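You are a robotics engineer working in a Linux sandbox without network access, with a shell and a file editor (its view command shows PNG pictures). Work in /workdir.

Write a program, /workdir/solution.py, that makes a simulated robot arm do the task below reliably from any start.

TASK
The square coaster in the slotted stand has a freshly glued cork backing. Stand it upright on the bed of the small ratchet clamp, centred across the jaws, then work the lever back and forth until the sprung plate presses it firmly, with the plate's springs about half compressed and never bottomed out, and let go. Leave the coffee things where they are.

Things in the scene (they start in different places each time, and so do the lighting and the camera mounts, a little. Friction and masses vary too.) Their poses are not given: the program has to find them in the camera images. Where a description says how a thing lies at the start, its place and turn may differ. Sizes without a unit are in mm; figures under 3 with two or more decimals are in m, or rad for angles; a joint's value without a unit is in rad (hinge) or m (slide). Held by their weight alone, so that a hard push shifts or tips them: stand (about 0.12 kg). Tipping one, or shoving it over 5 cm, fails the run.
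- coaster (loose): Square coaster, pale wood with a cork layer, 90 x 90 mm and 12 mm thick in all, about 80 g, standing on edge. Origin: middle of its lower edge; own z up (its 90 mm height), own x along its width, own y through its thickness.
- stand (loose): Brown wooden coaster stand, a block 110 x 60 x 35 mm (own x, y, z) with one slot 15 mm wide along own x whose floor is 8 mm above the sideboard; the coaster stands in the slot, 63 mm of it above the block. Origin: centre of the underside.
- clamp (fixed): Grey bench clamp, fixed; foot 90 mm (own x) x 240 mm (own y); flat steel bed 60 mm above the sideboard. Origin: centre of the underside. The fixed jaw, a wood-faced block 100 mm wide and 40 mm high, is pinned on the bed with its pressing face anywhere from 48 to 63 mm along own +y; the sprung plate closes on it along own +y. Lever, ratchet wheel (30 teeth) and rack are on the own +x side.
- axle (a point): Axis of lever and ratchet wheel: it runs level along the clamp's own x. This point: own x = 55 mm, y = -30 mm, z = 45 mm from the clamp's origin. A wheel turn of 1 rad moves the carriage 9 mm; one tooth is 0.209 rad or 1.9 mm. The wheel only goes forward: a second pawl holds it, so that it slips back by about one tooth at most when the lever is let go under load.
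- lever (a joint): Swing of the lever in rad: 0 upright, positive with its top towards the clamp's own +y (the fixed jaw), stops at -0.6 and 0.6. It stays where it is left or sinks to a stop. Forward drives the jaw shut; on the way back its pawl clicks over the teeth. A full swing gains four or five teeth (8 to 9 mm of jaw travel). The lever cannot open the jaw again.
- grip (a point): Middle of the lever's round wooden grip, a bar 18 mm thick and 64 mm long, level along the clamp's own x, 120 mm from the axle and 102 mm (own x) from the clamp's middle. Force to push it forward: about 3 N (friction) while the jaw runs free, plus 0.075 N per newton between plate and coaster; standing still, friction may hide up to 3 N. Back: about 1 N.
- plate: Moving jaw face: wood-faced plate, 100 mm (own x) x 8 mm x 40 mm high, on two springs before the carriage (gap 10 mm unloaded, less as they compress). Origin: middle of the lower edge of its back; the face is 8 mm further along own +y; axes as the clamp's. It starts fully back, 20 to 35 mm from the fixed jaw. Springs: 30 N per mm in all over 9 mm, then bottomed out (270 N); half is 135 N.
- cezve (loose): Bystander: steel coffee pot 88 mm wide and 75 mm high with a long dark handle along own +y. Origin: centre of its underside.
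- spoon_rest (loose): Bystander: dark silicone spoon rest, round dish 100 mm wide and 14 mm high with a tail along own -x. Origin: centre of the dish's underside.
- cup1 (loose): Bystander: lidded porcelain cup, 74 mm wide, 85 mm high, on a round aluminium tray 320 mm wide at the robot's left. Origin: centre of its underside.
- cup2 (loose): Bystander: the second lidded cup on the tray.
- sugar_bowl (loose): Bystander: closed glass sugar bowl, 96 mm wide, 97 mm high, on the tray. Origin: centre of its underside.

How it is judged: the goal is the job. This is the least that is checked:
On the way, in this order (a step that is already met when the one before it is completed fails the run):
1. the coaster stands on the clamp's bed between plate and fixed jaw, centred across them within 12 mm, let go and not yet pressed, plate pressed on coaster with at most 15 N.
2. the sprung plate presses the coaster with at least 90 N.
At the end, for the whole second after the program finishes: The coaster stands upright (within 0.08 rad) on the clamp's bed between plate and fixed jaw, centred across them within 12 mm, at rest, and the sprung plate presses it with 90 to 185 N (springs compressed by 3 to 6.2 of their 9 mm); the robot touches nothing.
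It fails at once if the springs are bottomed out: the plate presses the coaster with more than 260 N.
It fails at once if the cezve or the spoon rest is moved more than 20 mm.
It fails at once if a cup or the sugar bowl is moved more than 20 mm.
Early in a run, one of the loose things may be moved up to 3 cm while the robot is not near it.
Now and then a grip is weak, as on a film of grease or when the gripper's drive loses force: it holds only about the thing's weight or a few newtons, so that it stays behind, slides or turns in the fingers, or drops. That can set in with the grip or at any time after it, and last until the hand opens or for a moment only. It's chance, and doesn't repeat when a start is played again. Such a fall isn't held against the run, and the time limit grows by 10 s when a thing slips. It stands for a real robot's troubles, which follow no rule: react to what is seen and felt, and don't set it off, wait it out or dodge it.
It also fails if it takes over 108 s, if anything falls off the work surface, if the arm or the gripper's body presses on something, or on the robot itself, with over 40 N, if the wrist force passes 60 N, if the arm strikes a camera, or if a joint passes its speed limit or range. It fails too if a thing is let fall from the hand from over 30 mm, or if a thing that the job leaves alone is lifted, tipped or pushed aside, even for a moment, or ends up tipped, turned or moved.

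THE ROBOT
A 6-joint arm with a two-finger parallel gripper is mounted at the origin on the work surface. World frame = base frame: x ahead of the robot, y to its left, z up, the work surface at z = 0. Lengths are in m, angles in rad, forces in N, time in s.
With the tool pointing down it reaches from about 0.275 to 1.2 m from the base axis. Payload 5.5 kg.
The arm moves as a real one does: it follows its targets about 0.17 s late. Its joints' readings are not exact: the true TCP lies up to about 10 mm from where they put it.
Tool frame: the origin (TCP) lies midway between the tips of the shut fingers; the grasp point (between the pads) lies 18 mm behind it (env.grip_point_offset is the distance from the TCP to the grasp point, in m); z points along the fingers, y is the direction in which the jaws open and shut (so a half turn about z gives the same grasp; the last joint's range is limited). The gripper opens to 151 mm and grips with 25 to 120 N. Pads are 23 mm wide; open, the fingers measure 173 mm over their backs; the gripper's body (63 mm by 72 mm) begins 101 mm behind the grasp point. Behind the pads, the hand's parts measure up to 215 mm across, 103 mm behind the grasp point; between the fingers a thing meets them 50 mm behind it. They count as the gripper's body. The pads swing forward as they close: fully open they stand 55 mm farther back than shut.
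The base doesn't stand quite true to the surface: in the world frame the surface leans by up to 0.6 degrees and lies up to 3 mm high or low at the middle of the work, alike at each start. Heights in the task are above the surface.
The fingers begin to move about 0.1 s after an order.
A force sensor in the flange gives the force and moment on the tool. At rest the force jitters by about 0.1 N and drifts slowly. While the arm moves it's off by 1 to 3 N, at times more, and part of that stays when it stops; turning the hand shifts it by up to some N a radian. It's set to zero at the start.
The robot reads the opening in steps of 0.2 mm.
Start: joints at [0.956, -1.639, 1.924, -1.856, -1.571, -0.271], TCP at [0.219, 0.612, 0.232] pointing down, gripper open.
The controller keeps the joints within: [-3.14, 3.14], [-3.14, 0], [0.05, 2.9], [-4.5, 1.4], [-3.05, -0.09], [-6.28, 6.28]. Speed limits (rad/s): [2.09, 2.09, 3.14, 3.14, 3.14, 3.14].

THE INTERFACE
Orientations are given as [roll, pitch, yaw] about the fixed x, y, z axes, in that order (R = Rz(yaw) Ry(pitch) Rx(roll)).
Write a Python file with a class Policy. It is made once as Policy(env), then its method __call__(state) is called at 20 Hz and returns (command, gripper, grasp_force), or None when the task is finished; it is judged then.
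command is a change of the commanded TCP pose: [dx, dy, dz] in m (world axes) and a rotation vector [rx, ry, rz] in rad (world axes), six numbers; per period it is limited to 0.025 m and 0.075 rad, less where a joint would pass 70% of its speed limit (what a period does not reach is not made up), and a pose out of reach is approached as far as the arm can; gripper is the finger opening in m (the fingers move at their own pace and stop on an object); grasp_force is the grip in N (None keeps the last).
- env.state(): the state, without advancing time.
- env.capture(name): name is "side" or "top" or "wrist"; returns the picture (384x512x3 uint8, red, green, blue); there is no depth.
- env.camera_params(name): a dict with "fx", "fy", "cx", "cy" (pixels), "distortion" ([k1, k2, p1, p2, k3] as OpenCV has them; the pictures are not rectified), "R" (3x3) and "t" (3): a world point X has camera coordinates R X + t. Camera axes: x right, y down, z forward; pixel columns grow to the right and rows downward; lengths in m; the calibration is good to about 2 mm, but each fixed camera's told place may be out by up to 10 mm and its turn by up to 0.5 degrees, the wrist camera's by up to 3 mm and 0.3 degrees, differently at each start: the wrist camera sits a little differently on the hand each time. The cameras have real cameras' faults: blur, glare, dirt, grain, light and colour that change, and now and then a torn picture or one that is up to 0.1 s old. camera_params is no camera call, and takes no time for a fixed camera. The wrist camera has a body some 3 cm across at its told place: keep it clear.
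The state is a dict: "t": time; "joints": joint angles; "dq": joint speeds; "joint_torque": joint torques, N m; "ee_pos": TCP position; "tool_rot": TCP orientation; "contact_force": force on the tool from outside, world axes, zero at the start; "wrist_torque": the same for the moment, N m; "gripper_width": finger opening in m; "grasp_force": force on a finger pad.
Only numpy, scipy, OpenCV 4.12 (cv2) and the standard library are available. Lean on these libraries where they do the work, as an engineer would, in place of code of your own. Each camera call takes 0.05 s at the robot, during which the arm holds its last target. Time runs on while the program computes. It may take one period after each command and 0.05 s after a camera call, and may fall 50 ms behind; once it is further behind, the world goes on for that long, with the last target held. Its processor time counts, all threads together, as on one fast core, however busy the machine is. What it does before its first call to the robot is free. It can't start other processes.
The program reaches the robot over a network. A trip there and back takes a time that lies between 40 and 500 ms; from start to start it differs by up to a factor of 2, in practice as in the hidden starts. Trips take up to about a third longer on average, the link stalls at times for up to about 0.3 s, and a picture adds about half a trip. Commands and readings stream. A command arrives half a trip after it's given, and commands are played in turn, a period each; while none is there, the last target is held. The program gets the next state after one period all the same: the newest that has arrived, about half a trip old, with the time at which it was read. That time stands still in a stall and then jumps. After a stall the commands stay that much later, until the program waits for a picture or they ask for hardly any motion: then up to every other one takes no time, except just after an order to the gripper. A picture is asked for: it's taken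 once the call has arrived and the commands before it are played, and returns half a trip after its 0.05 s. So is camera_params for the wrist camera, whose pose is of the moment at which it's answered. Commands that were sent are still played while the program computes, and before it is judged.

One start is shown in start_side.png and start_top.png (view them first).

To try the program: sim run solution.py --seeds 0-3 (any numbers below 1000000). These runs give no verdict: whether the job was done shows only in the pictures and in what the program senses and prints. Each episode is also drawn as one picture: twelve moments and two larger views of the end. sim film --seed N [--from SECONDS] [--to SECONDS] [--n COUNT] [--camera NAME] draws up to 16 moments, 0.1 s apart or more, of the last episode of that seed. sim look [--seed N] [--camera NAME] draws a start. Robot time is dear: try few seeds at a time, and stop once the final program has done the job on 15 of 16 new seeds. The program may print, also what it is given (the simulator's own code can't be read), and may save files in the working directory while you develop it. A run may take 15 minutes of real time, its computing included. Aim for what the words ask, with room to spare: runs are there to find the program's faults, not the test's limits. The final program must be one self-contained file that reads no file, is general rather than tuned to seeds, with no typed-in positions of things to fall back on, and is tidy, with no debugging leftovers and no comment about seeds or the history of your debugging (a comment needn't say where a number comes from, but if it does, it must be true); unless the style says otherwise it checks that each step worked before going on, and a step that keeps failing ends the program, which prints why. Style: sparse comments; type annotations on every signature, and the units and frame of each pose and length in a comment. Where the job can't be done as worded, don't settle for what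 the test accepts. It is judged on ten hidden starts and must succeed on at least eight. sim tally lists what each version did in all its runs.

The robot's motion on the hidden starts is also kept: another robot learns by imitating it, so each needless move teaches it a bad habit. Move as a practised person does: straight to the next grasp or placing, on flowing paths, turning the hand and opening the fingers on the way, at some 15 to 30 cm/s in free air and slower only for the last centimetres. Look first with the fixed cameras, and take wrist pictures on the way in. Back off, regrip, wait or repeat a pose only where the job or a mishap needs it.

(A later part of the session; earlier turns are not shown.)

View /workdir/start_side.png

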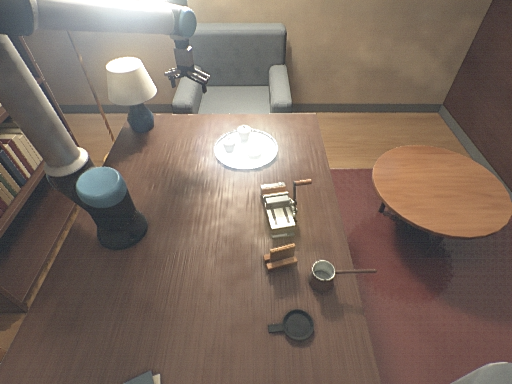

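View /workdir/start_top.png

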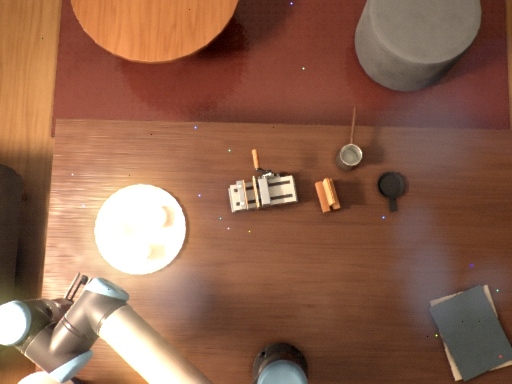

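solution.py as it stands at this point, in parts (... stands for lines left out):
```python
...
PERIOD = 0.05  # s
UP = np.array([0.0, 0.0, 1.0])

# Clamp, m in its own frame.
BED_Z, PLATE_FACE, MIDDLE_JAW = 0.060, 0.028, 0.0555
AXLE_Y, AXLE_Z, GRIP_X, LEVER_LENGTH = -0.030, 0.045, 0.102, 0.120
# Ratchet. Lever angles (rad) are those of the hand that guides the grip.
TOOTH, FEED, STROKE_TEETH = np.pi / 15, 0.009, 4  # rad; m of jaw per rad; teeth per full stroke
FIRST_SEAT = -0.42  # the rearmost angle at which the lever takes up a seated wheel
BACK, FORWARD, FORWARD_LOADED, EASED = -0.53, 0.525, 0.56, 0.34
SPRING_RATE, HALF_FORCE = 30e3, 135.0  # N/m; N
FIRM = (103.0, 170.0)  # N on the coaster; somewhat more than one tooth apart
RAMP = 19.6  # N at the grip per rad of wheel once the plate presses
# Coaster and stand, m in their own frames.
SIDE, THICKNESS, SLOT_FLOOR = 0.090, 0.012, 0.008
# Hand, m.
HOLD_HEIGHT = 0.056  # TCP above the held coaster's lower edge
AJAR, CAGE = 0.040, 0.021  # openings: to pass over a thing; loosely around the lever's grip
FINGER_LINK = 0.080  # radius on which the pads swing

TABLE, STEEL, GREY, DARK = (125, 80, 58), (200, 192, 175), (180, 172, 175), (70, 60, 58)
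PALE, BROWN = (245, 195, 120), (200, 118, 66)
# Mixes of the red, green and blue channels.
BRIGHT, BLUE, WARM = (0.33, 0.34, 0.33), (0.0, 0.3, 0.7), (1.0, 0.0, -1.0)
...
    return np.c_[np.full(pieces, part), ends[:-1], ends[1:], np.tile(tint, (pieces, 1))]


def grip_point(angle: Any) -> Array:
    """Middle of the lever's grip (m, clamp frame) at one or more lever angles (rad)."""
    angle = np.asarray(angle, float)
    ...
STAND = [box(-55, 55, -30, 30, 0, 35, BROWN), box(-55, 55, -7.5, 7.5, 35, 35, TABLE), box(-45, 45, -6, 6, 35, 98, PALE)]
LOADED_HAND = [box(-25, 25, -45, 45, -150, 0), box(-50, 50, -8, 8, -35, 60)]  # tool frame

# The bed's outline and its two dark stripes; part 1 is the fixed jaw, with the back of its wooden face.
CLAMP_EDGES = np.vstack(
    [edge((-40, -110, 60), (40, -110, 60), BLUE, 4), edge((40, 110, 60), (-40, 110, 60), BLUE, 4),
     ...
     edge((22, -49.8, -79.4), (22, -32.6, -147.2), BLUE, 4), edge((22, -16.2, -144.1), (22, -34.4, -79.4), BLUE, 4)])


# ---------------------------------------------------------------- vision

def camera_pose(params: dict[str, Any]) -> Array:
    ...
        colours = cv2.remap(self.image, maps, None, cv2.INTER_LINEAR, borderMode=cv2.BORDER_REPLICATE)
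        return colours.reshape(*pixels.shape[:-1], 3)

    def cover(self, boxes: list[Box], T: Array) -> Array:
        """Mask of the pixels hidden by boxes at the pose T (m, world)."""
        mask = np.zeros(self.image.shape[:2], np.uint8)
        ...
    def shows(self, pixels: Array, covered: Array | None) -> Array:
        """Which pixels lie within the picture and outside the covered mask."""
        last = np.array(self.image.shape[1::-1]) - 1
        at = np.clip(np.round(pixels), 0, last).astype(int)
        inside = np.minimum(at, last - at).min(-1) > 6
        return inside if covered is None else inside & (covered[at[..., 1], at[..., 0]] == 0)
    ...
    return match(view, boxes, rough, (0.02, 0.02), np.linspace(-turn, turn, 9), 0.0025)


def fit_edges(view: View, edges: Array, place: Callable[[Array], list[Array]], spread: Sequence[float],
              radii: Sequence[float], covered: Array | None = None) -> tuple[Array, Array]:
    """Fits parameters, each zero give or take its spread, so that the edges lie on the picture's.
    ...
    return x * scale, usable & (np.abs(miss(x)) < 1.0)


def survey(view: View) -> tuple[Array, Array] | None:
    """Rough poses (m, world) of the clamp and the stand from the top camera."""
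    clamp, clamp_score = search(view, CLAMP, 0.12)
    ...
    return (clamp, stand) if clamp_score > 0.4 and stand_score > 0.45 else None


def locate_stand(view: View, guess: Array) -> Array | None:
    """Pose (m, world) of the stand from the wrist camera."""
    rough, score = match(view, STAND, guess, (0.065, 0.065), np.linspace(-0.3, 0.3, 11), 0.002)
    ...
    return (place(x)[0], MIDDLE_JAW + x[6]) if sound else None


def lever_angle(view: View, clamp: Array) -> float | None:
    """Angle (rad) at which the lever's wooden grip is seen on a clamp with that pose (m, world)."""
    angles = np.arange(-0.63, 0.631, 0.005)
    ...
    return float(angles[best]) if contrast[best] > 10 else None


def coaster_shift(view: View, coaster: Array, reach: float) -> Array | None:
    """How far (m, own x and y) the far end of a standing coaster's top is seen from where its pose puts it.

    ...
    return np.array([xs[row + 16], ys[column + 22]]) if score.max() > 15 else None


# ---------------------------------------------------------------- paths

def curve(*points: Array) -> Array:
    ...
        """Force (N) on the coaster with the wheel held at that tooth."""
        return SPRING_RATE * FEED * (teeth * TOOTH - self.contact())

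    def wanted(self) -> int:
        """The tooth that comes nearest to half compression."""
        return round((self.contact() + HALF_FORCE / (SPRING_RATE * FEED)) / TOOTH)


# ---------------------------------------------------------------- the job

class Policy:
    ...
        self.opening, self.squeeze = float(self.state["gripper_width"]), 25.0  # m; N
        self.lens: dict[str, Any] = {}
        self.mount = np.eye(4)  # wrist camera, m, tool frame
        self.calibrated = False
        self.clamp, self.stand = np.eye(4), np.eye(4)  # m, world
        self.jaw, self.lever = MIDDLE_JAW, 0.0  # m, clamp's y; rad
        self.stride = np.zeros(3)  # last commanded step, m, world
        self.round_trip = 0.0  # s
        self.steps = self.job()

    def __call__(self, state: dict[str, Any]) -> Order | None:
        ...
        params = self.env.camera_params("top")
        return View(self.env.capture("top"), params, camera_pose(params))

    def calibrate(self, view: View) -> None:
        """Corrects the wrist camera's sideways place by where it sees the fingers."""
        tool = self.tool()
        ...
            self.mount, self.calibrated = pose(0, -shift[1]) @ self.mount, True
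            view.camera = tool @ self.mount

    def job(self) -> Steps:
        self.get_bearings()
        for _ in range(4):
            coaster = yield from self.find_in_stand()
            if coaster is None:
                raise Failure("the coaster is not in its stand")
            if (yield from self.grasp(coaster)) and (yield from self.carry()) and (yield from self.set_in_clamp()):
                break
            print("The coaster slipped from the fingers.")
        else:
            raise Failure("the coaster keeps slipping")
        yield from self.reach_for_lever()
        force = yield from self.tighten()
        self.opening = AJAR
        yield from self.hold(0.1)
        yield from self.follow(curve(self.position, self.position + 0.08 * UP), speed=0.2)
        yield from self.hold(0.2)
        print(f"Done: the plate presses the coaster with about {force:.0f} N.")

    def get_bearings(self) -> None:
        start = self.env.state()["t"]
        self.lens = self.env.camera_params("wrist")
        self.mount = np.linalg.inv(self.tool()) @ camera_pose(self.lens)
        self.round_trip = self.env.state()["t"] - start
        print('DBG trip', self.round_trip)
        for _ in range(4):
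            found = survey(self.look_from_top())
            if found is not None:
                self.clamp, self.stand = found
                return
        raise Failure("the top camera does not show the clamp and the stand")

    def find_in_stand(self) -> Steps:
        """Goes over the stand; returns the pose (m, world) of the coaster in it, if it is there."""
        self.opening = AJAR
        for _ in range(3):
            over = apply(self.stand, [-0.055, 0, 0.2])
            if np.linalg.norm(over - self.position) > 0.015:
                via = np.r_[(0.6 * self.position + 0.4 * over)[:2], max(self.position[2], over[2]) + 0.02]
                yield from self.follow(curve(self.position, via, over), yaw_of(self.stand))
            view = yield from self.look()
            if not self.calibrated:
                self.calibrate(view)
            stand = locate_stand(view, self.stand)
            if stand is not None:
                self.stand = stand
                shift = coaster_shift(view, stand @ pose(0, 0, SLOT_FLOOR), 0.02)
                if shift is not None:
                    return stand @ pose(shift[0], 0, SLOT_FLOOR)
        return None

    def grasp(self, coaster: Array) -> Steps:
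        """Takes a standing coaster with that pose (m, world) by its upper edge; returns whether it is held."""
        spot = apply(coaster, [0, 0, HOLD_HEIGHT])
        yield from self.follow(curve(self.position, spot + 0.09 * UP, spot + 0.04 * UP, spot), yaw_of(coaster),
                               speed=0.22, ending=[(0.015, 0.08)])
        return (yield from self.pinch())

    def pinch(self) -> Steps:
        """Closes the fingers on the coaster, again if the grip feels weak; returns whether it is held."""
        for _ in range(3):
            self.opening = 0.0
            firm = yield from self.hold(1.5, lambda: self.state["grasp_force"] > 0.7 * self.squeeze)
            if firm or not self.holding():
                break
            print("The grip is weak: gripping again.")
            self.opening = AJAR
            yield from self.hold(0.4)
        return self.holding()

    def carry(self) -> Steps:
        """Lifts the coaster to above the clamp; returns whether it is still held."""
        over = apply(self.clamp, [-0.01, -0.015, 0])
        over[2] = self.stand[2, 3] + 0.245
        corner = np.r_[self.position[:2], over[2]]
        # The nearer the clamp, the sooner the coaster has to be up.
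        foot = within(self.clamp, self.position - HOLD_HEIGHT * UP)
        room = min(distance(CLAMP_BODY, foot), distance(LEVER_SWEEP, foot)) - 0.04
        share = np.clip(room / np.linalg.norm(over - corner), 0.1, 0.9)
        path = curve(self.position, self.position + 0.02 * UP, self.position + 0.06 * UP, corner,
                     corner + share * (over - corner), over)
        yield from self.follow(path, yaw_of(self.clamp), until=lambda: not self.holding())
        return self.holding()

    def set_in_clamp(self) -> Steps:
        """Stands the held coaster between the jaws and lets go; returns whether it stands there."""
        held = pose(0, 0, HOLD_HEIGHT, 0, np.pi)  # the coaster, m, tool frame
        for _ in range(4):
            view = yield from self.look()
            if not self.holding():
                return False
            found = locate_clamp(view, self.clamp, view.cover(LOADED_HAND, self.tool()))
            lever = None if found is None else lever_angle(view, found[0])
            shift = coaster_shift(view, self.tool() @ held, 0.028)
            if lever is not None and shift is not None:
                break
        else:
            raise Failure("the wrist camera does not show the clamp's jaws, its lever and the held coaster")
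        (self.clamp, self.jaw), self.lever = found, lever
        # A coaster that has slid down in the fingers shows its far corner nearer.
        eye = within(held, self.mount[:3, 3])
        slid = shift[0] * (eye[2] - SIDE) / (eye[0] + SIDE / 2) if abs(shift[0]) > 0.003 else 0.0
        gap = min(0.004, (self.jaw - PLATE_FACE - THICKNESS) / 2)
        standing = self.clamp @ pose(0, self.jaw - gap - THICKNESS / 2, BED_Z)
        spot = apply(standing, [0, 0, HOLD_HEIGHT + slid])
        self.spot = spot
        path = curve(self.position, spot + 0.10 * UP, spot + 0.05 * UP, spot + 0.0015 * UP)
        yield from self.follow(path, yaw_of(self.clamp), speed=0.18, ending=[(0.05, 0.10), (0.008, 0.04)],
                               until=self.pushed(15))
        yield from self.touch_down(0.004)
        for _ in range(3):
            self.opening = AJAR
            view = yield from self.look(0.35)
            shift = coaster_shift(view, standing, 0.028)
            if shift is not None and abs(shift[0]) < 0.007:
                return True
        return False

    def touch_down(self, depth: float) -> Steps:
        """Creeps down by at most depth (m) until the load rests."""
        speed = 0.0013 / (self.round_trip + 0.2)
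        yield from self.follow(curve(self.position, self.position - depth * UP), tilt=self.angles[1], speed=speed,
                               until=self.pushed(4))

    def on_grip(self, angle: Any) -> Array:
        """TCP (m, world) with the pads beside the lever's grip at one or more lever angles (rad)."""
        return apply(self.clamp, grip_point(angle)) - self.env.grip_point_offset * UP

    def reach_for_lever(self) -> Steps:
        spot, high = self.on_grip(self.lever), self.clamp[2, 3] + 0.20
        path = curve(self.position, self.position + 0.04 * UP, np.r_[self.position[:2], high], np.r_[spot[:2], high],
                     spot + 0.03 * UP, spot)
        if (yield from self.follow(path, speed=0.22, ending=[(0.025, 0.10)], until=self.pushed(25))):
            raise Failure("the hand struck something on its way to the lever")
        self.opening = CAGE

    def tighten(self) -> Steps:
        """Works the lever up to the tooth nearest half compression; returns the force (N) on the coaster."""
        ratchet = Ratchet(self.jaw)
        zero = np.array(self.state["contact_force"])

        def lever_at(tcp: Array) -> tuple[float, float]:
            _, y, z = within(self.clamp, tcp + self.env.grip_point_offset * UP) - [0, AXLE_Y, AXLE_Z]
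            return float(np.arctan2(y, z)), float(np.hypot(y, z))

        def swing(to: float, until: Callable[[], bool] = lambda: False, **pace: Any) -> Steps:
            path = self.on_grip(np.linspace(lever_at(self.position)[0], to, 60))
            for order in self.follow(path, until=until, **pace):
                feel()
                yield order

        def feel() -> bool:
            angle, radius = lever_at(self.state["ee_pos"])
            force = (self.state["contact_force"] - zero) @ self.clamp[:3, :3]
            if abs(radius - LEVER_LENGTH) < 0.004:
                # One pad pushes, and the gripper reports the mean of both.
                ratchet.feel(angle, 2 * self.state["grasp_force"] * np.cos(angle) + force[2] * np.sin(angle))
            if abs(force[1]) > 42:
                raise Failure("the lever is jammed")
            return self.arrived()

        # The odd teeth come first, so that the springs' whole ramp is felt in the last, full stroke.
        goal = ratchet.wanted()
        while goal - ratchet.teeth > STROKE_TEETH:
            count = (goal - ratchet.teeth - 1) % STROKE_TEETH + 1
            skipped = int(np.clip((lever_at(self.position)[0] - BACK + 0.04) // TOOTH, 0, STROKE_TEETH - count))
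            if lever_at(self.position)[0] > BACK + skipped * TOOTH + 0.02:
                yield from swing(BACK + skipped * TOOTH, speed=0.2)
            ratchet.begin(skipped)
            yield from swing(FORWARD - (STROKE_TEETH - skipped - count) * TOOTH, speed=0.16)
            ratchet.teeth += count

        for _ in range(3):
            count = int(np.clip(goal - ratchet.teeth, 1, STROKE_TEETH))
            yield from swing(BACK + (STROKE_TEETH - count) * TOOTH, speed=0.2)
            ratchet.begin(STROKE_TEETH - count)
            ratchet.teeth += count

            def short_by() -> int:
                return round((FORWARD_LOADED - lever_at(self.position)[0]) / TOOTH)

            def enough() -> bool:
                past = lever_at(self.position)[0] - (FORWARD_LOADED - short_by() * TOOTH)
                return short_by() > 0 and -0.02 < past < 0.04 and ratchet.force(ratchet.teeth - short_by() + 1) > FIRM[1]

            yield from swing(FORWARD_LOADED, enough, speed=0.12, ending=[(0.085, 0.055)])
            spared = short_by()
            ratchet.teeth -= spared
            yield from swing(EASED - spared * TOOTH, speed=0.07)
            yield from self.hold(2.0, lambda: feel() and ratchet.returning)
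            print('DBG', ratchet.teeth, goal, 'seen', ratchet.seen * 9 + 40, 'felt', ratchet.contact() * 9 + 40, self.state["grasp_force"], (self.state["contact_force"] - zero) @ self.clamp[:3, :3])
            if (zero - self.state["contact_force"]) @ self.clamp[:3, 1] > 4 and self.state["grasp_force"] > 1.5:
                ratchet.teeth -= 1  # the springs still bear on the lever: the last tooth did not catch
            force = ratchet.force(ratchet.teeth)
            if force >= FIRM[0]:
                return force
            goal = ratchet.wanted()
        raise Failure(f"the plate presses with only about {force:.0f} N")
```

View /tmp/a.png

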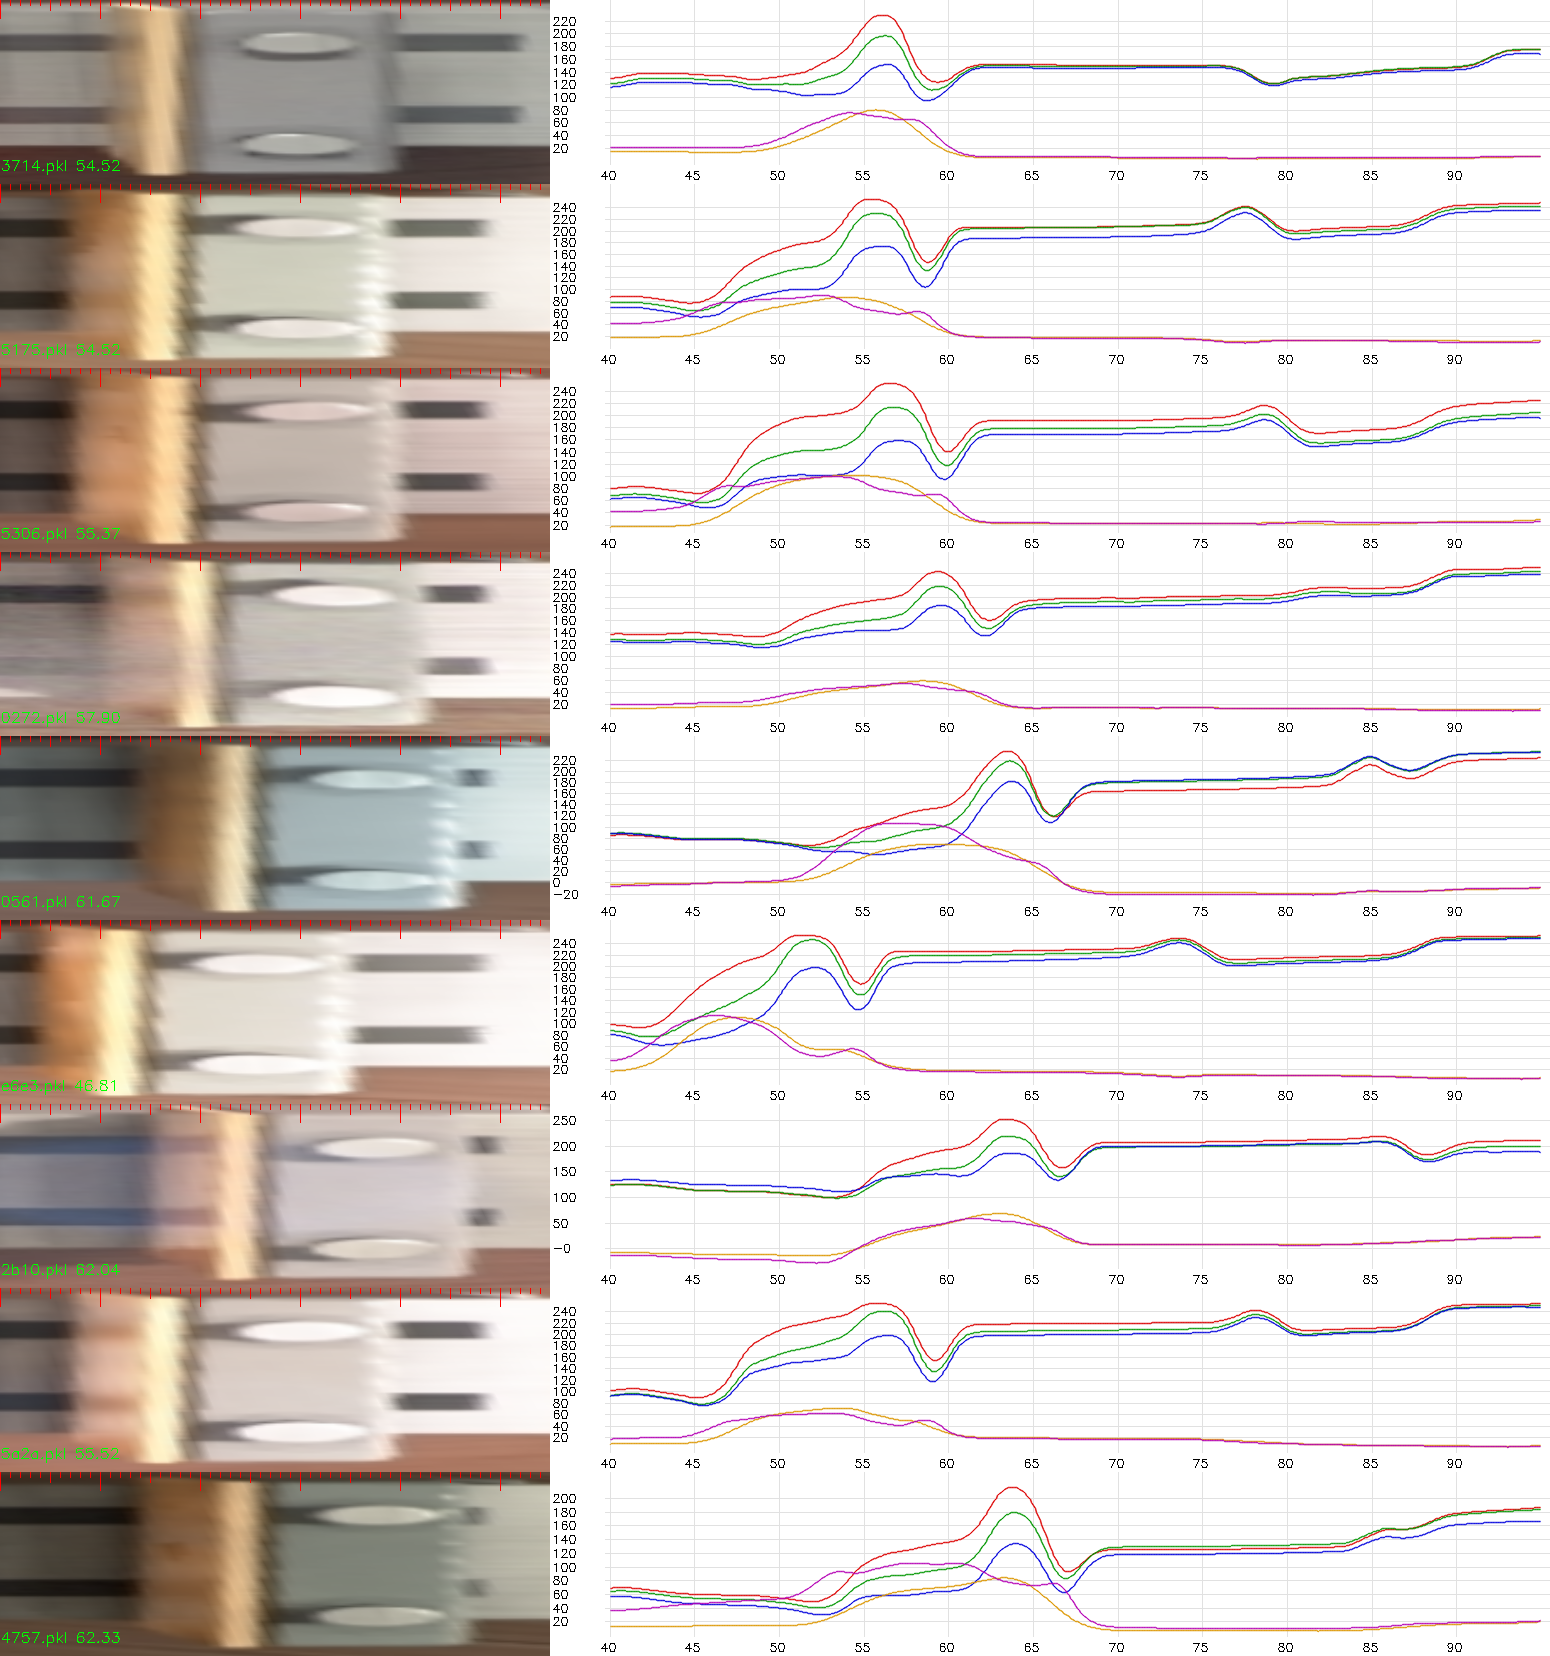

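```bash
cd /workdir; python3 - <<'E'
s=open('solution.py').read()
def rep(a,b,n=1):
    global s
    assert s.count(a)>=1,a
    s=s.replace(a,b)
def between(a,b,new):
    global s
    i=s.index(a);j=s.index(b,i) if b else len(s)
    s=s[:i]+new+s[j:]
between("# Clamp, m in its own frame.","TABLE, STEEL",'''# Clamp, m in its own frame.
BED_Z, JAW_TOP, PLATE_FACE = 0.060, 0.100, 0.028
AXLE_Y, AXLE_Z, GRIP_X, LEVER_LENGTH = -0.030, 0.045, 0.102, 0.120
# Ratchet. Lever angles (rad) are those of the hand that guides the grip.
TOOTH, FEED, STROKE_TEETH = np.pi / 15, 0.009, 4  # rad; m of jaw per rad of wheel; teeth in a full stroke
FIRST_SEAT = -0.42  # the rearmost angle at which the lever takes up a seated wheel
BACK, FORWARD = -0.54, 0.54  # ends of a full stroke, each between two clicks
FORWARD_LOADED = 0.61  # under load the pawls give, and the click comes later
SPRING_RATE, HALF_FORCE, LEAST_FORCE = 30e3, 135.0, 102.0  # N/m; N; N
RAMP = 19.6  # N at the grip per rad of wheel once the plate presses
# Coaster and stand, m in their own frames.
SIDE, THICKNESS, SLOT_FLOOR = 0.090, 0.012, 0.008
# Hand.
HOLD_HEIGHT = 0.056  # m, TCP above the held coaster's lower edge
CAGE, AJAR, WIDE = 0.021, 0.040, 0.115  # m, openings: loose on the lever's grip; over an edge; over a lying coaster
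FINGER_LINK, PAD_WIDTH = 0.080, 0.023  # m; the pads swing on the links
SCOOP = np.pi / 6  # rad, the hand's tilt for taking a lying coaster

''')
rep("PALE, BROWN = (245, 195, 120), (200, 118, 66)","PALE, BROWN, CORK = (245, 195, 120), (200, 118, 66), (190, 135, 85)")
between("def edge(","def grip_point",'''def edge(a: Sequence[float], b: Sequence[float], tint: Sequence[float], pieces: int = 1) -> Array:
    """Rows of (start, end, tint) for an edge from a to b (mm, own frame).

    The tint is stronger to the left of the edge as the camera sees it.
    """
    ends = np.linspace(a, b, pieces + 1) * MM
    return np.c_[ends[:-1], ends[1:], np.tile(tint, (pieces, 1))]


''')
between("# The bed's outline","# ---------------------------------------------------------------- vision",'''# The bed's outline and its two dark stripes.
CLAMP_EDGES = np.vstack(
    [edge((-40, -110, 60), (40, -110, 60), BLUE, 4), edge((40, 110, 60), (-40, 110, 60), BLUE, 4),
     edge((-45, -35, 60), (-45, -105, 60), BLUE, 4), edge((-45, 107, 60), (-45, 93, 60), BLUE)]
    + [edge((x - 6, -97, 60), (x - 6, -35, 60), BRIGHT, 3) for x in (-24, 24)]
    + [edge((x + 6, -35, 60), (x + 6, -97, 60), BRIGHT, 3) for x in (-24, 24)]
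    + [edge((x + 4, -100, 60), (x - 4, -100, 60), BRIGHT) for x in (-24, 24)]
    + [edge((x - 4, 100, 60), (x + 4, 100, 60), BRIGHT) for x in (-24, 24)])


''')
between("def fit_edges(","def survey",'''def fit_edges(view: View, edges: Array, rough: Array, spread: Sequence[float], radii: Sequence[float],
              covered: Array | None = None) -> tuple[Array, float]:
    """Refines a rough pose (m, world) until the edges lie on the picture's; also returns the share that agree.

    spread is how far each argument of pose() may be out; radii (pixels) are those of the successive searches.
    """
    def pixels(x: Array) -> Array:
        return view.project(apply(rough @ pose(*x * spread), edges[:, :6].reshape(-1, 2, 3)))

    def miss(x: Array) -> Array:
        return ((pixels(x).mean(1) - middle) * left).sum(1) - shift

    x = np.zeros(len(spread))
    for radius in radii:
        ends = pixels(x)
        along, middle = ends[:, 1] - ends[:, 0], ends.mean(1)
        left = np.c_[along[:, 1], -along[:, 0]] / np.linalg.norm(along, axis=1, keepdims=True)
        offsets = np.arange(-radius - 2, radius + 2.1, 0.25)
        spots = middle[:, None] + along[:, None] * np.linspace(-0.45, 0.45, 8)[:, None]
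        colours = view.sample(spots[:, :, None] + left[:, None, None] * offsets[:, None]).mean(1)
        slope = 4 * gaussian_filter1d(np.einsum("nkc,nc->nk", colours, edges[:, 6:]), 2.5, order=1)
        peak = slope[:, 8:-8].argmax(1) + 8
        before, top, after = (slope[np.arange(len(edges)), peak + k] for k in (-1, 0, 1))
        shift = offsets[peak] + 0.125 * np.clip((after - before) / np.maximum(2 * top - before - after, 1e-6), -1, 1)
        usable = (top > 2) & (top >= before) & (top >= after) & view.shows(ends, covered).all(1)
        weight = usable * np.clip(top / 10, 0, 1)
        x = least_squares(lambda x: np.r_[weight * miss(x), 0.3 * x], x, loss="soft_l1" if radius > 2 else "cauchy",
                          f_scale=0.5, max_nfev=8).x
    return rough @ pose(*x * spread), float(np.mean(usable & (np.abs(miss(x)) < 1.0)))


''')
rep('''    def cover(self, boxes''','''    def patch(self, T: Array, xs: Any, ys: Any, zs: Any) -> Array:
        """Colours on a flat grid (m, in the frame of the pose T); one of xs, ys and zs is a single number."""
        return self.sample(self.project(apply(T, np.stack(np.meshgrid(xs, ys, zs, indexing="ij"), -1).squeeze())))

    def cover(self, boxes''')
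between("def locate_stand(","def lever_angle",'''def finger_offset(view: View, tool: Array) -> float | None:
    """Where (m, tool y) the fingers' links are seen to be symmetric, with the TCP at the pose tool (m, world)."""
    cell = 0.1 * MM
    colours = view.patch(tool, 0.020, np.arange(-600, 601) * cell, np.arange(-0.135, -0.080, 0.001))
    slope = np.tanh(gaussian_filter1d(colours @ BRIGHT, 5, axis=0, order=1)).astype(np.float32)
    scores = cv2.matchTemplate(slope, -slope[::-1][100:-100], cv2.TM_CCOEFF_NORMED).ravel()
    print('DBG links', (scores.argmax() - 100) * cell / 2, scores.max())
    return float((scores.argmax() - 100) * cell / 2) if scores.max() > 0.3 else None


def locate_stand(view: View, guess: Array) -> Array | None:
    """Pose (m, world) of the stand from the wrist camera."""
    rough, score = match(view, STAND, guess, (0.065, 0.065), np.linspace(-0.3, 0.3, 11), 0.002)
    x, y, _ = within(rough, view.eye) / MM
    # A side's outline is its lower edge where the camera sees that side, else its upper edge.
    near, left, right = (1 if seen else 34 for seen in (x > 58, y > 33, y < -33))
    edges = np.vstack([edge((-50, -30, right), (50, -30, right), RED, 5), edge((50, 30, left), (-50, 30, left), RED, 5)]
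                      + [edge((55, mid - 8, near), (55, mid + 8, near), RED, 2) for mid in (-19, 19)]
                      + [edge((-55, mid + 8, 34), (-55, mid - 8, 34), RED, 2) for mid in (-19, 19)])
    stand, agree = fit_edges(view, edges, rough, [0.005, 0.005, 0.008, 0.05], [5, 3, 1.5],
                             view.cover([box(-50, 50, -8, 8, 35, 100)], rough))
    print('DBG stand', score, agree, stand[:3, 3], within(stand, view.eye))
    return stand if score > 0.3 and agree > 0.55 else None


def locate_clamp(view: View, guess: Array, covered: Array) -> Array | None:
    """Pose (m, world) of the clamp from the wrist camera, apart from the covered pixels."""
    rough, _ = match(view, CLAMP, guess, (0.045, 0.045), np.linspace(-0.09, 0.09, 7), 0.002)
    clamp, agree = fit_edges(view, CLAMP_EDGES, rough, [0.005, 0.005, 0.008, 0.03, 0.008, 0.008], [6, 3, 1.5], covered)
    print('DBG clamp', _, agree, clamp[:3, 3], clamp[2, :2])
    return clamp if agree > 0.65 else None


def locate_lying(view: View, guess: Array) -> Array | None:
    """Pose (m, world) of the middle of a lying coaster's underside from the wrist camera."""
    turns = np.linspace(-np.pi / 4, np.pi / 4, 25)
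    rough, score = max((match(view, [box(-45, 45, -45, 45, 0, 12, side)], guess, (0.05, 0.05), turns, 0.002)
                        for side in (PALE, CORK)), key=lambda found: found[1])
    outline = [(-1, -1), (1, -1), (1, 1), (-1, 1), (-1, -1)]
    edges = np.vstack([edge((*(42 * np.array(a) + 3 * np.add(a, b) / 2), 11), (*(42 * np.array(b) + 3 * np.add(a, b) / 2), 11),
                            (1.0, 0.2, -0.7), 5) for a, b in zip(outline, outline[1:])])
    lying, agree = fit_edges(view, edges, rough, [0.005, 0.005, 0.008, 0.05], [6, 3, 1.5])
    print('DBG lying', score, agree, lying[:3, 3], yaw_of(lying))
    return lying if agree > 0.65 else None


def fixed_jaw(view: View, clamp: Array) -> float | None:
    """The fixed jaw's face (m, own y) on a clamp with that pose (m, world), by the dark crease behind its wood."""
    wood = 0.0047  # m from the face to the crease
    ys = np.arange(0.046, 0.075, 0.1 * MM)
    colours = view.patch(clamp, np.linspace(-0.025, 0.043, 50), ys, JAW_TOP).mean(0)
    light, warmth = colours @ BRIGHT, colours @ WARM
    depth = np.minimum(np.roll(light, 25), np.roll(light, -25)) - light
    crease = gaussian_filter1d(light, 4, order=2) * (depth > 8) * (np.roll(warmth, 30) - np.roll(warmth, -45) > 8)
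    best = crease[50:-50].argmax() + 50
    print('DBG jaw', ys[best] - wood, depth[best], warmth[best - 30] - warmth[best + 45])
    return float(ys[best] - wood) if crease[best] > 0 else None


''')
between("def coaster_shift(","# ---------------------------------------------------------------- paths",'''def coaster_shift(view: View, coaster: Array, along: float, across: float) -> Array | None:
    """How far (m, own x and y) the far end of a standing coaster's top is seen from where its pose puts it.

    Looks up to along and across (m) each way.
    """
    cell = 0.5 * MM
    xs, ys = (np.arange(-n, n + 1) * cell for n in (round(along / cell) + 16, round(across / cell) + 22))
    yellow = np.log(view.patch(coaster, xs - SIDE / 2, ys, SIDE - MM) @ YELLOW + 10)
    strip, flank = cv2.blur(yellow, (19, 1)), cv2.blur(yellow, (5, 1))
    # The end is a step along the top, and just inside it the top is lighter than on either side.
    step = gaussian_filter1d(strip, 2, axis=0, order=1) * 5
    ridge = np.roll(cv2.blur(strip - (np.roll(flank, 18, 1) + np.roll(flank, -18, 1)) / 2, (1, 9)), -8, 0)
    score = np.minimum(step, 2 * ridge)[16:-16, 22:-22]
    row, column = np.unravel_index(score.argmax(), score.shape)
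    print('DBG corner', xs[row + 16], ys[column + 22], score.max())
    return np.array([xs[row + 16], ys[column + 22]]) if score.max() > 0.12 else None


class TopMap:
    """What stands out from the surface in the top camera's picture, and what has changed since an earlier one."""

    STEP, CENTRE, HALF = 0.005, np.array([0.55, 0.0, 0.02]), np.array([80, 150])  # m; m, world; cells

    def __init__(self, before: View, now: View) -> None:
        old, new = (view.plan(self.CENTRE, self.HALF, self.STEP) for view in (before, now))
        ratio = np.log((new + 20) / (old + 20))
        self.change = np.linalg.norm(ratio - cv2.GaussianBlur(ratio, (0, 0), 25), axis=-1)
        self.clutter = np.linalg.norm(detail(cv2.medianBlur(old, 3), self.STEP), axis=-1)
        cells = np.stack(np.meshgrid(*(np.arange(-n, n + 1) for n in self.HALF), 0), -1)[:, :, 0]
        self.places = self.CENTRE * [1, 1, 0] + self.STEP * cells  # m, world

    def best(self, score: Array) -> Array:
        """The place (m, world) with the highest score."""
        return self.places.reshape(-1, 3)[score.argmax()]

    def newcomer(self, stand: Array) -> Array:
        """Place (m, world) of the coaster-sized patch that has changed most, apart from the stand's pose."""
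        change = np.minimum(self.change, 0.3) * (distance(STAND[0], within(stand, self.places)) > 0.01)
        return self.best(cv2.blur(change, (17, 17)) * (np.linalg.norm(self.places, axis=-1) > 0.28))

    def clutter_at(self, points: Array) -> Array:
        """How much stands out within 2 cm of each of the points (m, world)."""
        cells = np.clip(np.round((points - self.CENTRE)[:, :2] / self.STEP) + self.HALF, 0, 2 * self.HALF).astype(int)
        return cv2.dilate(self.clutter, np.ones((9, 9)))[cells[:, 1], cells[:, 0]]

    def free_place(self, near: Array) -> Array:
        """A bare place (m, world) near a point, with room on its -y side for the hand to lie low."""
        around = cv2.dilate(self.clutter, np.ones((76, 45)), anchor=(22, 58))
        reach = np.linalg.norm(self.places, axis=-1)
        handy = (self.places[..., 0] > 0.33) & (reach < 0.75) & (self.places[..., 1] > -0.45)
        return self.best(np.where(handy, -np.maximum(around, 12) - 10 * np.linalg.norm(self.places - near, axis=-1), -np.inf))


''')
between("    def wanted(self)","# ---------------------------------------------------------------- the job",'''    def wanted(self) -> int:
        """The tooth that comes nearest to half compression."""
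        return round((self.contact() + HALF_FORCE / (SPRING_RATE * FEED)) / TOOTH)


''')
rep("        self.calibrated = False\n","        self.calibrated = False\n        self.home = self.position  # m, world\n")
rep("self.jaw, self.lever = MIDDLE_JAW, 0.0  # m, clamp's y; rad","self.jaw, self.lever = 0.0, 0.0  # the fixed jaw's face, m, clamp's y; rad\n        self.gap: Array | None = None  # the coaster's pose between the jaws, m, world")
rep("        self.round_trip = 0.0  # s\n","")
between("    def calibrate(self","    def on_grip(",'''    def job(self) -> Steps:
        first = self.get_bearings()
        coaster = yield from self.find_in_stand(3)
        for _ in range(4):
            if coaster is None:
                coaster = yield from self.recover(first)
            if (yield from self.grasp(coaster)) and (yield from self.carry()) and (yield from self.set_in_clamp()):
                break
            print("The coaster has slipped.")
            coaster = None
        else:
            raise Failure("the coaster keeps slipping")
        yield from self.reach_for_lever()
        force = yield from self.tighten()
        self.opening = AJAR
        yield from self.hold(0.1)
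        yield from self.follow(curve(self.position, self.position + 0.08 * UP), speed=0.2)
        yield from self.hold(0.2)
        print(f"Done: the plate presses the coaster with about {force:.0f} N.")

    def get_bearings(self) -> View:
        """Finds the clamp and the stand roughly; returns the top camera's view."""
        self.lens = self.env.camera_params("wrist")
        self.mount = np.linalg.inv(self.tool()) @ camera_pose(self.lens)
        for _ in range(4):
            view = self.look_from_top()
            found = survey(view)
            if found is not None:
                self.clamp, self.stand = found
                return view
        raise Failure("the top camera does not show the clamp and the stand")

    def fly(self, to: Array, yaw: float) -> Steps:
        """Goes in a low arc to a point (m, world) above everything, turning to a yaw (rad)."""
        if np.linalg.norm(to - self.position) > 0.01:
            via = np.r_[(0.6 * self.position + 0.4 * to)[:2], max(self.position[2], to[2]) + 0.02]
            yield from self.follow(curve(self.position, via, to), yaw)

    def find_in_stand(self, tries: int) -> Steps:
        """Goes over the stand; returns the pose (m, world) of the coaster in it, if it is there."""
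        self.opening = AJAR
        for _ in range(tries):
            yield from self.fly(apply(self.stand, [-0.055, 0, 0.2]), yaw_of(self.stand))
            view = yield from self.look()
            offset = None if self.calibrated else finger_offset(view, self.tool())
            if offset is not None:
                self.mount, self.calibrated = pose(0, -offset) @ self.mount, True
                view.camera = self.tool() @ self.mount
            stand = locate_stand(view, self.stand)
            if stand is not None:
                self.stand = stand
                shift = coaster_shift(view, stand @ pose(0, 0, SLOT_FLOOR), 0.018, 0.007)
                # Without the stand's near end in the picture its height is a guess.
                if shift is not None and view.shows(view.project(apply(stand, [0.055, 0, 0.035])), None):
                    return stand @ pose(shift[0], 0, SLOT_FLOOR)
        return None

    def grasp(self, coaster: Array) -> Steps:
        """Takes a standing coaster with that pose (m, world) by its upper edge; returns whether it is held."""
        spot = apply(coaster, [0, 0, HOLD_HEIGHT])
        above = min(0.09, self.position[2] - spot[2])
        yield from self.follow(curve(self.position, spot + above * UP, spot + 0.45 * above * UP, spot), yaw_of(coaster),
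                               speed=0.22, ending=[(0.015, 0.08)])
        return (yield from self.pinch(25.0))

    def pinch(self, squeeze: float) -> Steps:
        """Closes the fingers with squeeze (N), again if the grip feels weak; returns whether the coaster is held."""
        opening, self.squeeze = self.opening, squeeze
        for retries in (2, 1, 0):
            self.opening = 0.0
            firm = yield from self.hold(1.2, lambda: self.state["grasp_force"] > 0.7 * squeeze)
            if firm or not self.holding() or not retries:
                break
            print("The grip is weak: gripping again.")
            self.opening = opening
            yield from self.hold(0.4)
        return self.holding()

    def carry(self) -> Steps:
        """Lifts the coaster to above the clamp; returns whether it is still held."""
        over = apply(self.clamp, [-0.01, -0.015, 0])
        over[2] = self.stand[2, 3] + 0.245
        corner = np.r_[self.position[:2], over[2]]
        # The nearer the clamp, the sooner the coaster has to be up.
        foot = within(self.clamp, self.position - HOLD_HEIGHT * UP)
        room = min(distance(CLAMP_BODY, foot), distance(LEVER_SWEEP, foot)) - 0.04
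        share = np.clip(room / np.linalg.norm(over - corner), 0.1, 0.9)
        path = curve(self.position, self.position + 0.02 * UP, self.position + 0.06 * UP, corner,
                     corner + share * (over - corner), over)
        yield from self.follow(path, yaw_of(self.clamp), until=lambda: not self.holding())
        return self.holding()

    def read_clamp(self, view: View) -> bool:
        """Measures the clamp, its fixed jaw and its lever in a wrist view; returns whether all were seen."""
        clamp = locate_clamp(view, self.clamp, view.cover(LOADED_HAND, self.tool()))
        if clamp is None:
            return False
        jaw, lever = fixed_jaw(view, clamp), lever_angle(view, clamp)
        if jaw is None or lever is None:
            return False
        self.clamp, self.jaw, self.lever = clamp, jaw, lever
        play = jaw - PLATE_FACE - THICKNESS
        self.gap = clamp @ pose(0, jaw - min(0.005, play / 2) - THICKNESS / 2, BED_Z)
        return True

    def set_in_clamp(self) -> Steps:
        """Stands the held coaster between the jaws and lets go; returns whether it stands there, centred."""
        held = pose(0, 0, HOLD_HEIGHT, 0, np.pi)  # the coaster, m, tool frame
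        for step in (0.0, 0.0, 0.02, -0.04):
            yield from self.fly(self.position + step * self.clamp[:3, 1], yaw_of(self.clamp))
            view = yield from self.look()
            if not self.holding():
                return False
            shift = coaster_shift(view, self.tool() @ held, 0.028, 0.004)
            if self.read_clamp(view) and shift is not None:
                break
        else:
            raise Failure("the wrist camera does not show the clamp's jaws, its lever and the held coaster")
        # A coaster that has slid down in the fingers shows its far corner nearer.
        eye = within(held, self.mount[:3, 3])
        slid = shift[0] * (eye[2] - SIDE) / (eye[0] + SIDE / 2) if abs(shift[0]) > 0.0025 else 0.0
        doubt = 0.001 if slid == 0 else 0.004  # m, in the height at which it will touch
        spot = apply(self.gap, [0, 0, HOLD_HEIGHT + slid + 1.2 * doubt])
        self.spot = spot
        struck = self.pushed(15)
        yield from self.follow(curve(self.position, spot + 0.10 * UP, spot + 0.05 * UP, spot), yaw_of(self.clamp),
                               speed=0.18, ending=[(0.05, 0.10), (0.006, 0.03)],
                               until=lambda: struck() or not self.holding())
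        if self.position[2] - spot[2] < 0.001:
            yield from self.touch_down(2 * doubt)
        self.opening = AJAR
        for _ in range(2):
            view = yield from self.look(0.35)
            if self.position[2] - spot[2] < 0.02 and coaster_shift(view, self.gap, 0.007, 0.008) is not None:
                return True
        return False

    def touch_down(self, depth: float) -> Steps:
        """Creeps down by at most depth (m) until the load rests."""
        yield from self.follow(curve(self.position, self.position - depth * UP), tilt=self.angles[1], speed=0.003,
                               until=self.pushed(4))

    def recover(self, first: View) -> Steps:
        """Finds a lost coaster, standing it up if it lies; returns its standing pose (m, world).

        first is the top camera's view from the start.
        """
        self.opening = AJAR
        lost_at = self.position
        yield from self.hold(0.2)
        yield from self.follow(curve(lost_at, np.r_[lost_at[:2], max(lost_at[2], self.stand[2, 3] + 0.21)]), speed=0.2)
        coaster = None
        if np.linalg.norm((lost_at - self.stand[:3, 3])[:2]) < 0.1:
            coaster = yield from self.find_in_stand(1)
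        elif self.gap is not None and np.linalg.norm((lost_at - self.gap[:3, 3])[:2]) < 0.05:
            coaster = yield from self.find_standing(self.gap)
        if coaster is not None:
            return coaster
        yield from self.fly(self.home, self.angles[0])
        yield from self.hold(0.3)
        chart = TopMap(first, self.look_from_top())
        lying = yield from self.find_lying(chart.newcomer(self.stand))
        if lying is not None:
            standing = yield from self.stand_up(lying, chart)
            coaster = None if standing is None else (yield from self.find_standing(standing))
        else:
            coaster = yield from self.find_in_stand(2)
            if coaster is None:
                raise Failure("the coaster is neither standing nor lying flat where it can be seen")
        return coaster

    def find_standing(self, guess: Array) -> Steps:
        """Goes over a coaster that should stand free at about that pose (m, world); returns its pose, if seen."""
        self.opening = AJAR
        yield from self.fly(np.r_[apply(guess, [-0.03, 0, 0])[:2], self.stand[2, 3] + 0.21], yaw_of(guess))
        view = yield from self.look()
        shift = coaster_shift(view, guess, 0.03, 0.01)
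        return None if shift is None else guess @ pose(*shift)

    def find_lying(self, place: Array) -> Steps:
        """Goes over a place (m, world); returns the pose of a coaster that lies flat there, on a known level."""
        stand, clamp = self.stand[:3, 3], self.clamp[:3, 3]
        on_clamp = distance(CLAMP[0], within(self.clamp, place)) < 0.02
        share = np.clip((place - stand) @ (clamp - stand) / np.sum((clamp - stand) ** 2), 0, 1)
        floor = stand[2] + (0.0 if self.gap is None else share * (clamp[2] - stand[2]))
        yield from self.fly(np.r_[place[0] - 0.04, place[1], floor + (0.28 if on_clamp else 0.21)], 0.0)
        for _ in range(2):
            view = yield from self.look()
            for level in (floor + JAW_TOP, floor + BED_Z, floor) if on_clamp else (floor,):
                lying = locate_lying(view, pose(*place[:2], level))
                if lying is not None and abs(lying[2, 3] - level) < 0.008:
                    # Slide it along the line of sight onto the level.
                    lying[:3, 3] += (lying[:3, 3] - view.eye) * (level - lying[2, 3]) / (lying[2, 3] - view.eye[2])
                    return lying
        return None

    def scoop_pose(self, lying: Array, chart: TopMap) -> tuple[Array, float]:
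        """TCP pose (m, world) and yaw (rad) for taking a lying coaster by two side edges, from its freest side."""
        shortfall = FINGER_LINK - np.sqrt(FINGER_LINK ** 2 - (SIDE / 2) ** 2)
        tips = pose(0.015, 0, 0.002 + PAD_WIDTH / 2 * np.sin(SCOOP), 0, np.pi, SCOOP)
        # Points on the open fingers, the hand's body and the camera, m, tool frame.
        fingers = np.array([(x, side * y, z) for x in (-15, 15) for side in (-1, 1)
                            for y, z in ((50, -18), (70, -28), (72, -55), (88, -75), (95, -105))]) * MM
        hand = np.vstack([fingers, corners(box(-35, 35, -70, 70, -200, -120)), self.mount[:3, 3]])
        options = []
        for quarter in range(4):
            yaw = (yaw_of(lying) + quarter * np.pi / 2 + 0.75 * np.pi) % (2 * np.pi) - 0.75 * np.pi
            tool = pose(*lying[:3, 3], yaw) @ tips @ pose(0, 0, shortfall)
            points = apply(tool, hand)
            own = within(self.clamp, points)
            room = min(min(distance(solid, own).min() for solid in CLAMP), distance(LEVER_SWEEP, own).min(),
                       distance(STAND[0], within(self.stand, points)).min())
            low = points[(points[:, 2] < 0.11) & (distance(CLAMP_BODY, own) > 0.03)]
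            clutter = chart.clutter_at(low).max() if len(low) else 0.0
            wrist = np.linalg.norm(apply(tool, [0, 0, -0.4])[:2])
            print('DBG scoop', yaw, room, clutter, wrist)
            if room > 0.002 and wrist > 0.3:
                options.append((max(clutter, 15) + 1000 * max(0.0, 0.02 - room) + abs(yaw - np.pi / 4), yaw, tool))
        if not options:
            raise Failure("the coaster lies where the fingers cannot get around it")
        _, yaw, tool = min(options, key=lambda option: option[0])
        return tool, yaw

    def stand_up(self, lying: Array, chart: TopMap) -> Steps:
        """Stands a lying coaster on a bare part of the surface; returns its pose (m, world) unless it slipped."""
        tool, yaw = self.scoop_pose(lying, chart)
        spot = tool[:3, 3]
        foot = within(tool, apply(pose(*lying[:3, 3], yaw), [-SIDE / 2, 0, THICKNESS / 2]))  # m, tool frame
        self.opening = WIDE
        yield from self.follow(curve(self.position, np.r_[spot[:2], self.position[2] - 0.01]), yaw, SCOOP)
        if (yield from self.follow(curve(self.position, spot), yaw, SCOOP, 0.15, [(0.04, 0.04)], self.pushed(12))):
            raise Failure("something is in the way of the fingers around the lying coaster")
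        if not (yield from self.pinch(60.0)):
            return None
        standing = pose(*chart.free_place(spot)[:2], self.stand[2, 3])
        tilt = SCOOP - np.pi / 2
        upright = pose(0, 0, 0, np.pi / 2, np.pi, tilt)
        rest = standing[:3, 3] - apply(upright, foot)
        high = standing[2, 3] + 0.27
        print('DBG stand up at', standing[:3, 3])
        yield from self.follow(curve(spot, np.r_[spot[:2], high]), yaw, SCOOP, until=lambda: not self.holding())
        yield from self.follow(curve(self.position, np.r_[rest[:2], high]), np.pi / 2, tilt, until=lambda: not self.holding())
        if not self.holding():
            return None
        yield from self.follow(curve(self.position, rest + 0.006 * UP), None, tilt, 0.2, [(0.02, 0.04)], self.pushed(12))
        yield from self.touch_down(0.014)
        self.opening = WIDE
        yield from self.hold(0.5)
        clear = self.position - 0.05 * upright[:3, 2]
        yield from self.follow(curve(self.position, clear, np.r_[clear[:2], standing[2, 3] + 0.19]), None, tilt, 0.2)
        return standing

''')
between("        # The odd teeth come first",None,'''        # The odd teeth come first, so that the last stroke has the springs' whole ramp and a tooth to spare.
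        free = ratchet.wanted() - (STROKE_TEETH - 1)
        while ratchet.teeth < free:
            count = (free - ratchet.teeth - 1) % STROKE_TEETH + 1
            skipped = int(np.clip((angle_now() - BACK + 0.04) // TOOTH, 0, STROKE_TEETH - count))
            if angle_now() > BACK + skipped * TOOTH + 0.04:
                yield from swing(BACK + skipped * TOOTH, speed=0.2)
            ratchet.begin(skipped)
            yield from swing(FORWARD - (STROKE_TEETH - skipped - count) * TOOTH, speed=0.16)
            ratchet.teeth += count

        def gained() -> int:
            return round((angle_now() - FORWARD_LOADED) / TOOTH) + STROKE_TEETH

        def enough() -> bool:
            past = angle_now() - FORWARD_LOADED - (gained() - STROKE_TEETH) * TOOTH
            return gained() > 0 and past > -0.012 and ratchet.teeth + gained() >= ratchet.wanted()

        for _ in range(3):
            yield from swing(BACK, speed=0.2)
            ratchet.begin(0)
            yield from swing(FORWARD_LOADED, enough, speed=0.12, ending=[(0.11, 0.06)])
            ratchet.teeth += gained()
            yield from swing(FIRST_SEAT + gained() * TOOTH - 0.07, speed=0.08)
            yield from self.hold(2.0, lambda: feel() and ratchet.returning)
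            print('DBG', ratchet.teeth, free + 3, 'seen', ratchet.seen * 9 + 40, 'felt', ratchet.contact() * 9 + 40, self.state["grasp_force"], (self.state["contact_force"] - zero) @ self.clamp[:3, :3])
            self.teeth = ratchet.teeth
            if (zero - self.state["contact_force"]) @ self.clamp[:3, 1] > 3 and self.state["grasp_force"] > 1.5:
                ratchet.teeth -= 1  # the springs still bear on the lever: the last tooth did not catch
            force = ratchet.force(ratchet.teeth)
            if force >= LEAST_FORCE:
                return force
        raise Failure(f"the plate presses with only about {force:.0f} N")
''')
rep('''        def swing(to''','''        def angle_now() -> float:
            return lever_at(self.position)[0]

        def swing(to''')
rep("np.linspace(lever_at(self.position)[0], to, 60)","np.linspace(angle_now(), to, 60)")
rep('''            if coaster is None:
                coaster = yield from self.recover(first)
            if (yield from self.grasp(coaster)) and (yield from self.carry()) and (yield from self.set_in_clamp()):
                break
''','''            if coaster is None:
                coaster = yield from self.recover(first)
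            if (coaster is not None and (yield from self.grasp(coaster)) and (yield from self.carry())
                    and (yield from self.set_in_clamp())):
                break
''')
rep("at = np.clip(np.round(pixels), 0, last).astype(int)","at = np.clip(np.round(pixels), 0, last).astype(int)")
open('solution.py','w').write(s)
E
cat > dev/dbg.py <<'E'
import sys,glob,pickle;sys.path[:0]=['dev','.']
import solution as S,u
from solution import *
from vis import tile
np.set_printoptions(precision=4,suppress=True,linewidth=200)
def V(L,i):
    n,im,st,m=L['pics'][i];T=pose(*st['ee_pos'],st['tool_rot'][2],*st['tool_rot'][:2]);return View(im,L['params']['wrist'],T@m),T
OUT=[];_f=S.fit_edges;KK=[5]
def fe(view,edges,*a,**k):
    T,ok=_f(view,edges,*a,**k)
    e=view.project(apply(T,edges[:,:6].reshape(-1,2,3)));k=KK[0]
    lo=np.maximum(e.reshape(-1,2).min(0)-14,0).astype(int);hi=(e.reshape(-1,2).max(0)+22).astype(int)
    big=cv2.resize(view.image[lo[1]:hi[1],lo[0]:hi[0]],None,fx=k,fy=k,interpolation=cv2.INTER_CUBIC).clip(0,255).astype(np.uint8)
    for q in e:
        q=((q-lo+.5)*k-.5).round().astype(int);cv2.line(big,tuple(q[0]),tuple(q[1]),(0,255,0))
    OUT.append(big);return T,ok
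S.fit_edges=fe
def logs(a=0,b=None): return [(f,pickle.load(open(f,'rb'))) for f in sorted(glob.glob('data/r_*'))[a:b]]
def top(L,i=0):
    p=L['params']['top'];return View(L['pics'][i][1],p,camera_pose(p))
E
cat > dev/t6.py <<'E'
from dbg import *
for f,L in logs(int(sys.argv[1])):
    print(f)
    c,s=survey(top(L))
    v,T=V(L,1);m0=L['pics'][1][3];o=finger_offset(v,T);m=pose(0,-o)@m0;v.camera=T@m;s=locate_stand(v,s);coaster_shift(v,s@pose(0,0,.008),.018,.007)
    v,T=V(L,2);v.camera=T@m;c=locate_clamp(v,c,v.cover(LOADED_HAND,T));j=fixed_jaw(v,c);coaster_shift(v,T@pose(0,0,.056,0,np.pi),.028,.004)
    v,T=V(L,3);v.camera=T@m
    if abs(within(c,T[:3,3])[0])<.01: coaster_shift(v,c@pose(0,j-.01,.06),.007,.008)
E
python3 dev/t6.py 0 | grep -v survey
```

```text
data/r_1799219113714.pkl
DBG links -0.0008500000000000001 0.84756804
DBG stand 0.7411168217658997 0.9444444444444444 [ 0.5518 -0.201   0.0054] [0.0869 0.0268 0.4179]
DBG corner -0.0035 0.002 0.5866475244262311
DBG clamp 0.5403215289115906 1.0 [0.5897 0.1797 0.009 ] [0.0076 0.0015]
DBG jaw 0.05370000000000035 18.242418899536133 75.32518005371094
DBG corner -0.003 0.0 0.5049900676824306
data/r_1799219305175.pkl
DBG links 0.0008500000000000001 0.6056701
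DBG stand 0.6630472540855408 0.9444444444444444 [ 0.4868 -0.3356  0.0023] [0.0888 0.0299 0.4211]
DBG corner 0.0075 0.0005 0.4960708541482079
DBG clamp 0.5979350209236145 0.896551724137931 [0.637  0.0614 0.006 ] [0.0044 0.0057]
DBG jaw 0.05390000000000036 55.1474800872803 65.58770751953125
DBG corner -0.0265 0.003 0.5795965396486711
data/r_1799219305306.pkl
DBG links 0.00075 0.44454
DBG stand 0.674271285533905 0.7777777777777778 [ 0.5953 -0.361  -0.008 ] [0.0992 0.0089 0.4314]
DBG corner 0.0035 0.0005 0.3917934205547905
DBG clamp 0.5777726769447327 0.896551724137931 [0.4583 0.0579 0.0087] [0.0079 0.0051]
DBG jaw 0.05510000000000039 48.59012771606446 72.60269165039062
DBG corner -0.028 0.004 0.6287676099684735
data/r_1799219330272.pkl
DBG links 0.00255 0.3219898
DBG stand 0.6321261525154114 0.8333333333333334 [ 0.5643 -0.3438  0.0012] [0.0946 0.0144 0.4221]
DBG corner 0.0055 0.0 0.35721299524432837
DBG clamp 0.5940330028533936 0.896551724137931 [0.582  0.0586 0.0103] [0.0045 0.0047]
DBG jaw 0.05760000000000046 34.97350929260256 45.7135009765625
DBG corner 0.006500000000000001 0.001 0.343810534996426
data/r_1799219330561.pkl
DBG links 0.00075 0.37778258
DBG stand 0.7058025002479553 0.7777777777777778 [ 0.3956 -0.2743 -0.0004] [0.099  0.0148 0.4237]
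DBG corner 0.0025 0.001 0.4381499731959168
DBG clamp 0.5617756843566895 0.896551724137931 [0.6115 0.0961 0.0092] [0.0091 0.0036]
DBG jaw 0.06130000000000057 43.5680429840088 77.43342590332031
DBG corner -0.0005 0.0005 0.38722245712222614
data/r_1799220032152_e6e3.pkl
DBG links 5e-05 0.24091394
Traceback (most recent call last):
  File "/workdir/dev/t6.py", line 5, in <module>
    v,T=V(L,1);m0=L['pics'][1][3];o=finger_offset(v,T);m=pose(0,-o)@m0;v.camera=T@m;s=locate_stand(v,s);coaster_shift(v,s@pose(0,0,.008),.018,.007)
                                                                ^^
TypeError: bad operand type for unary -: 'NoneType'
```

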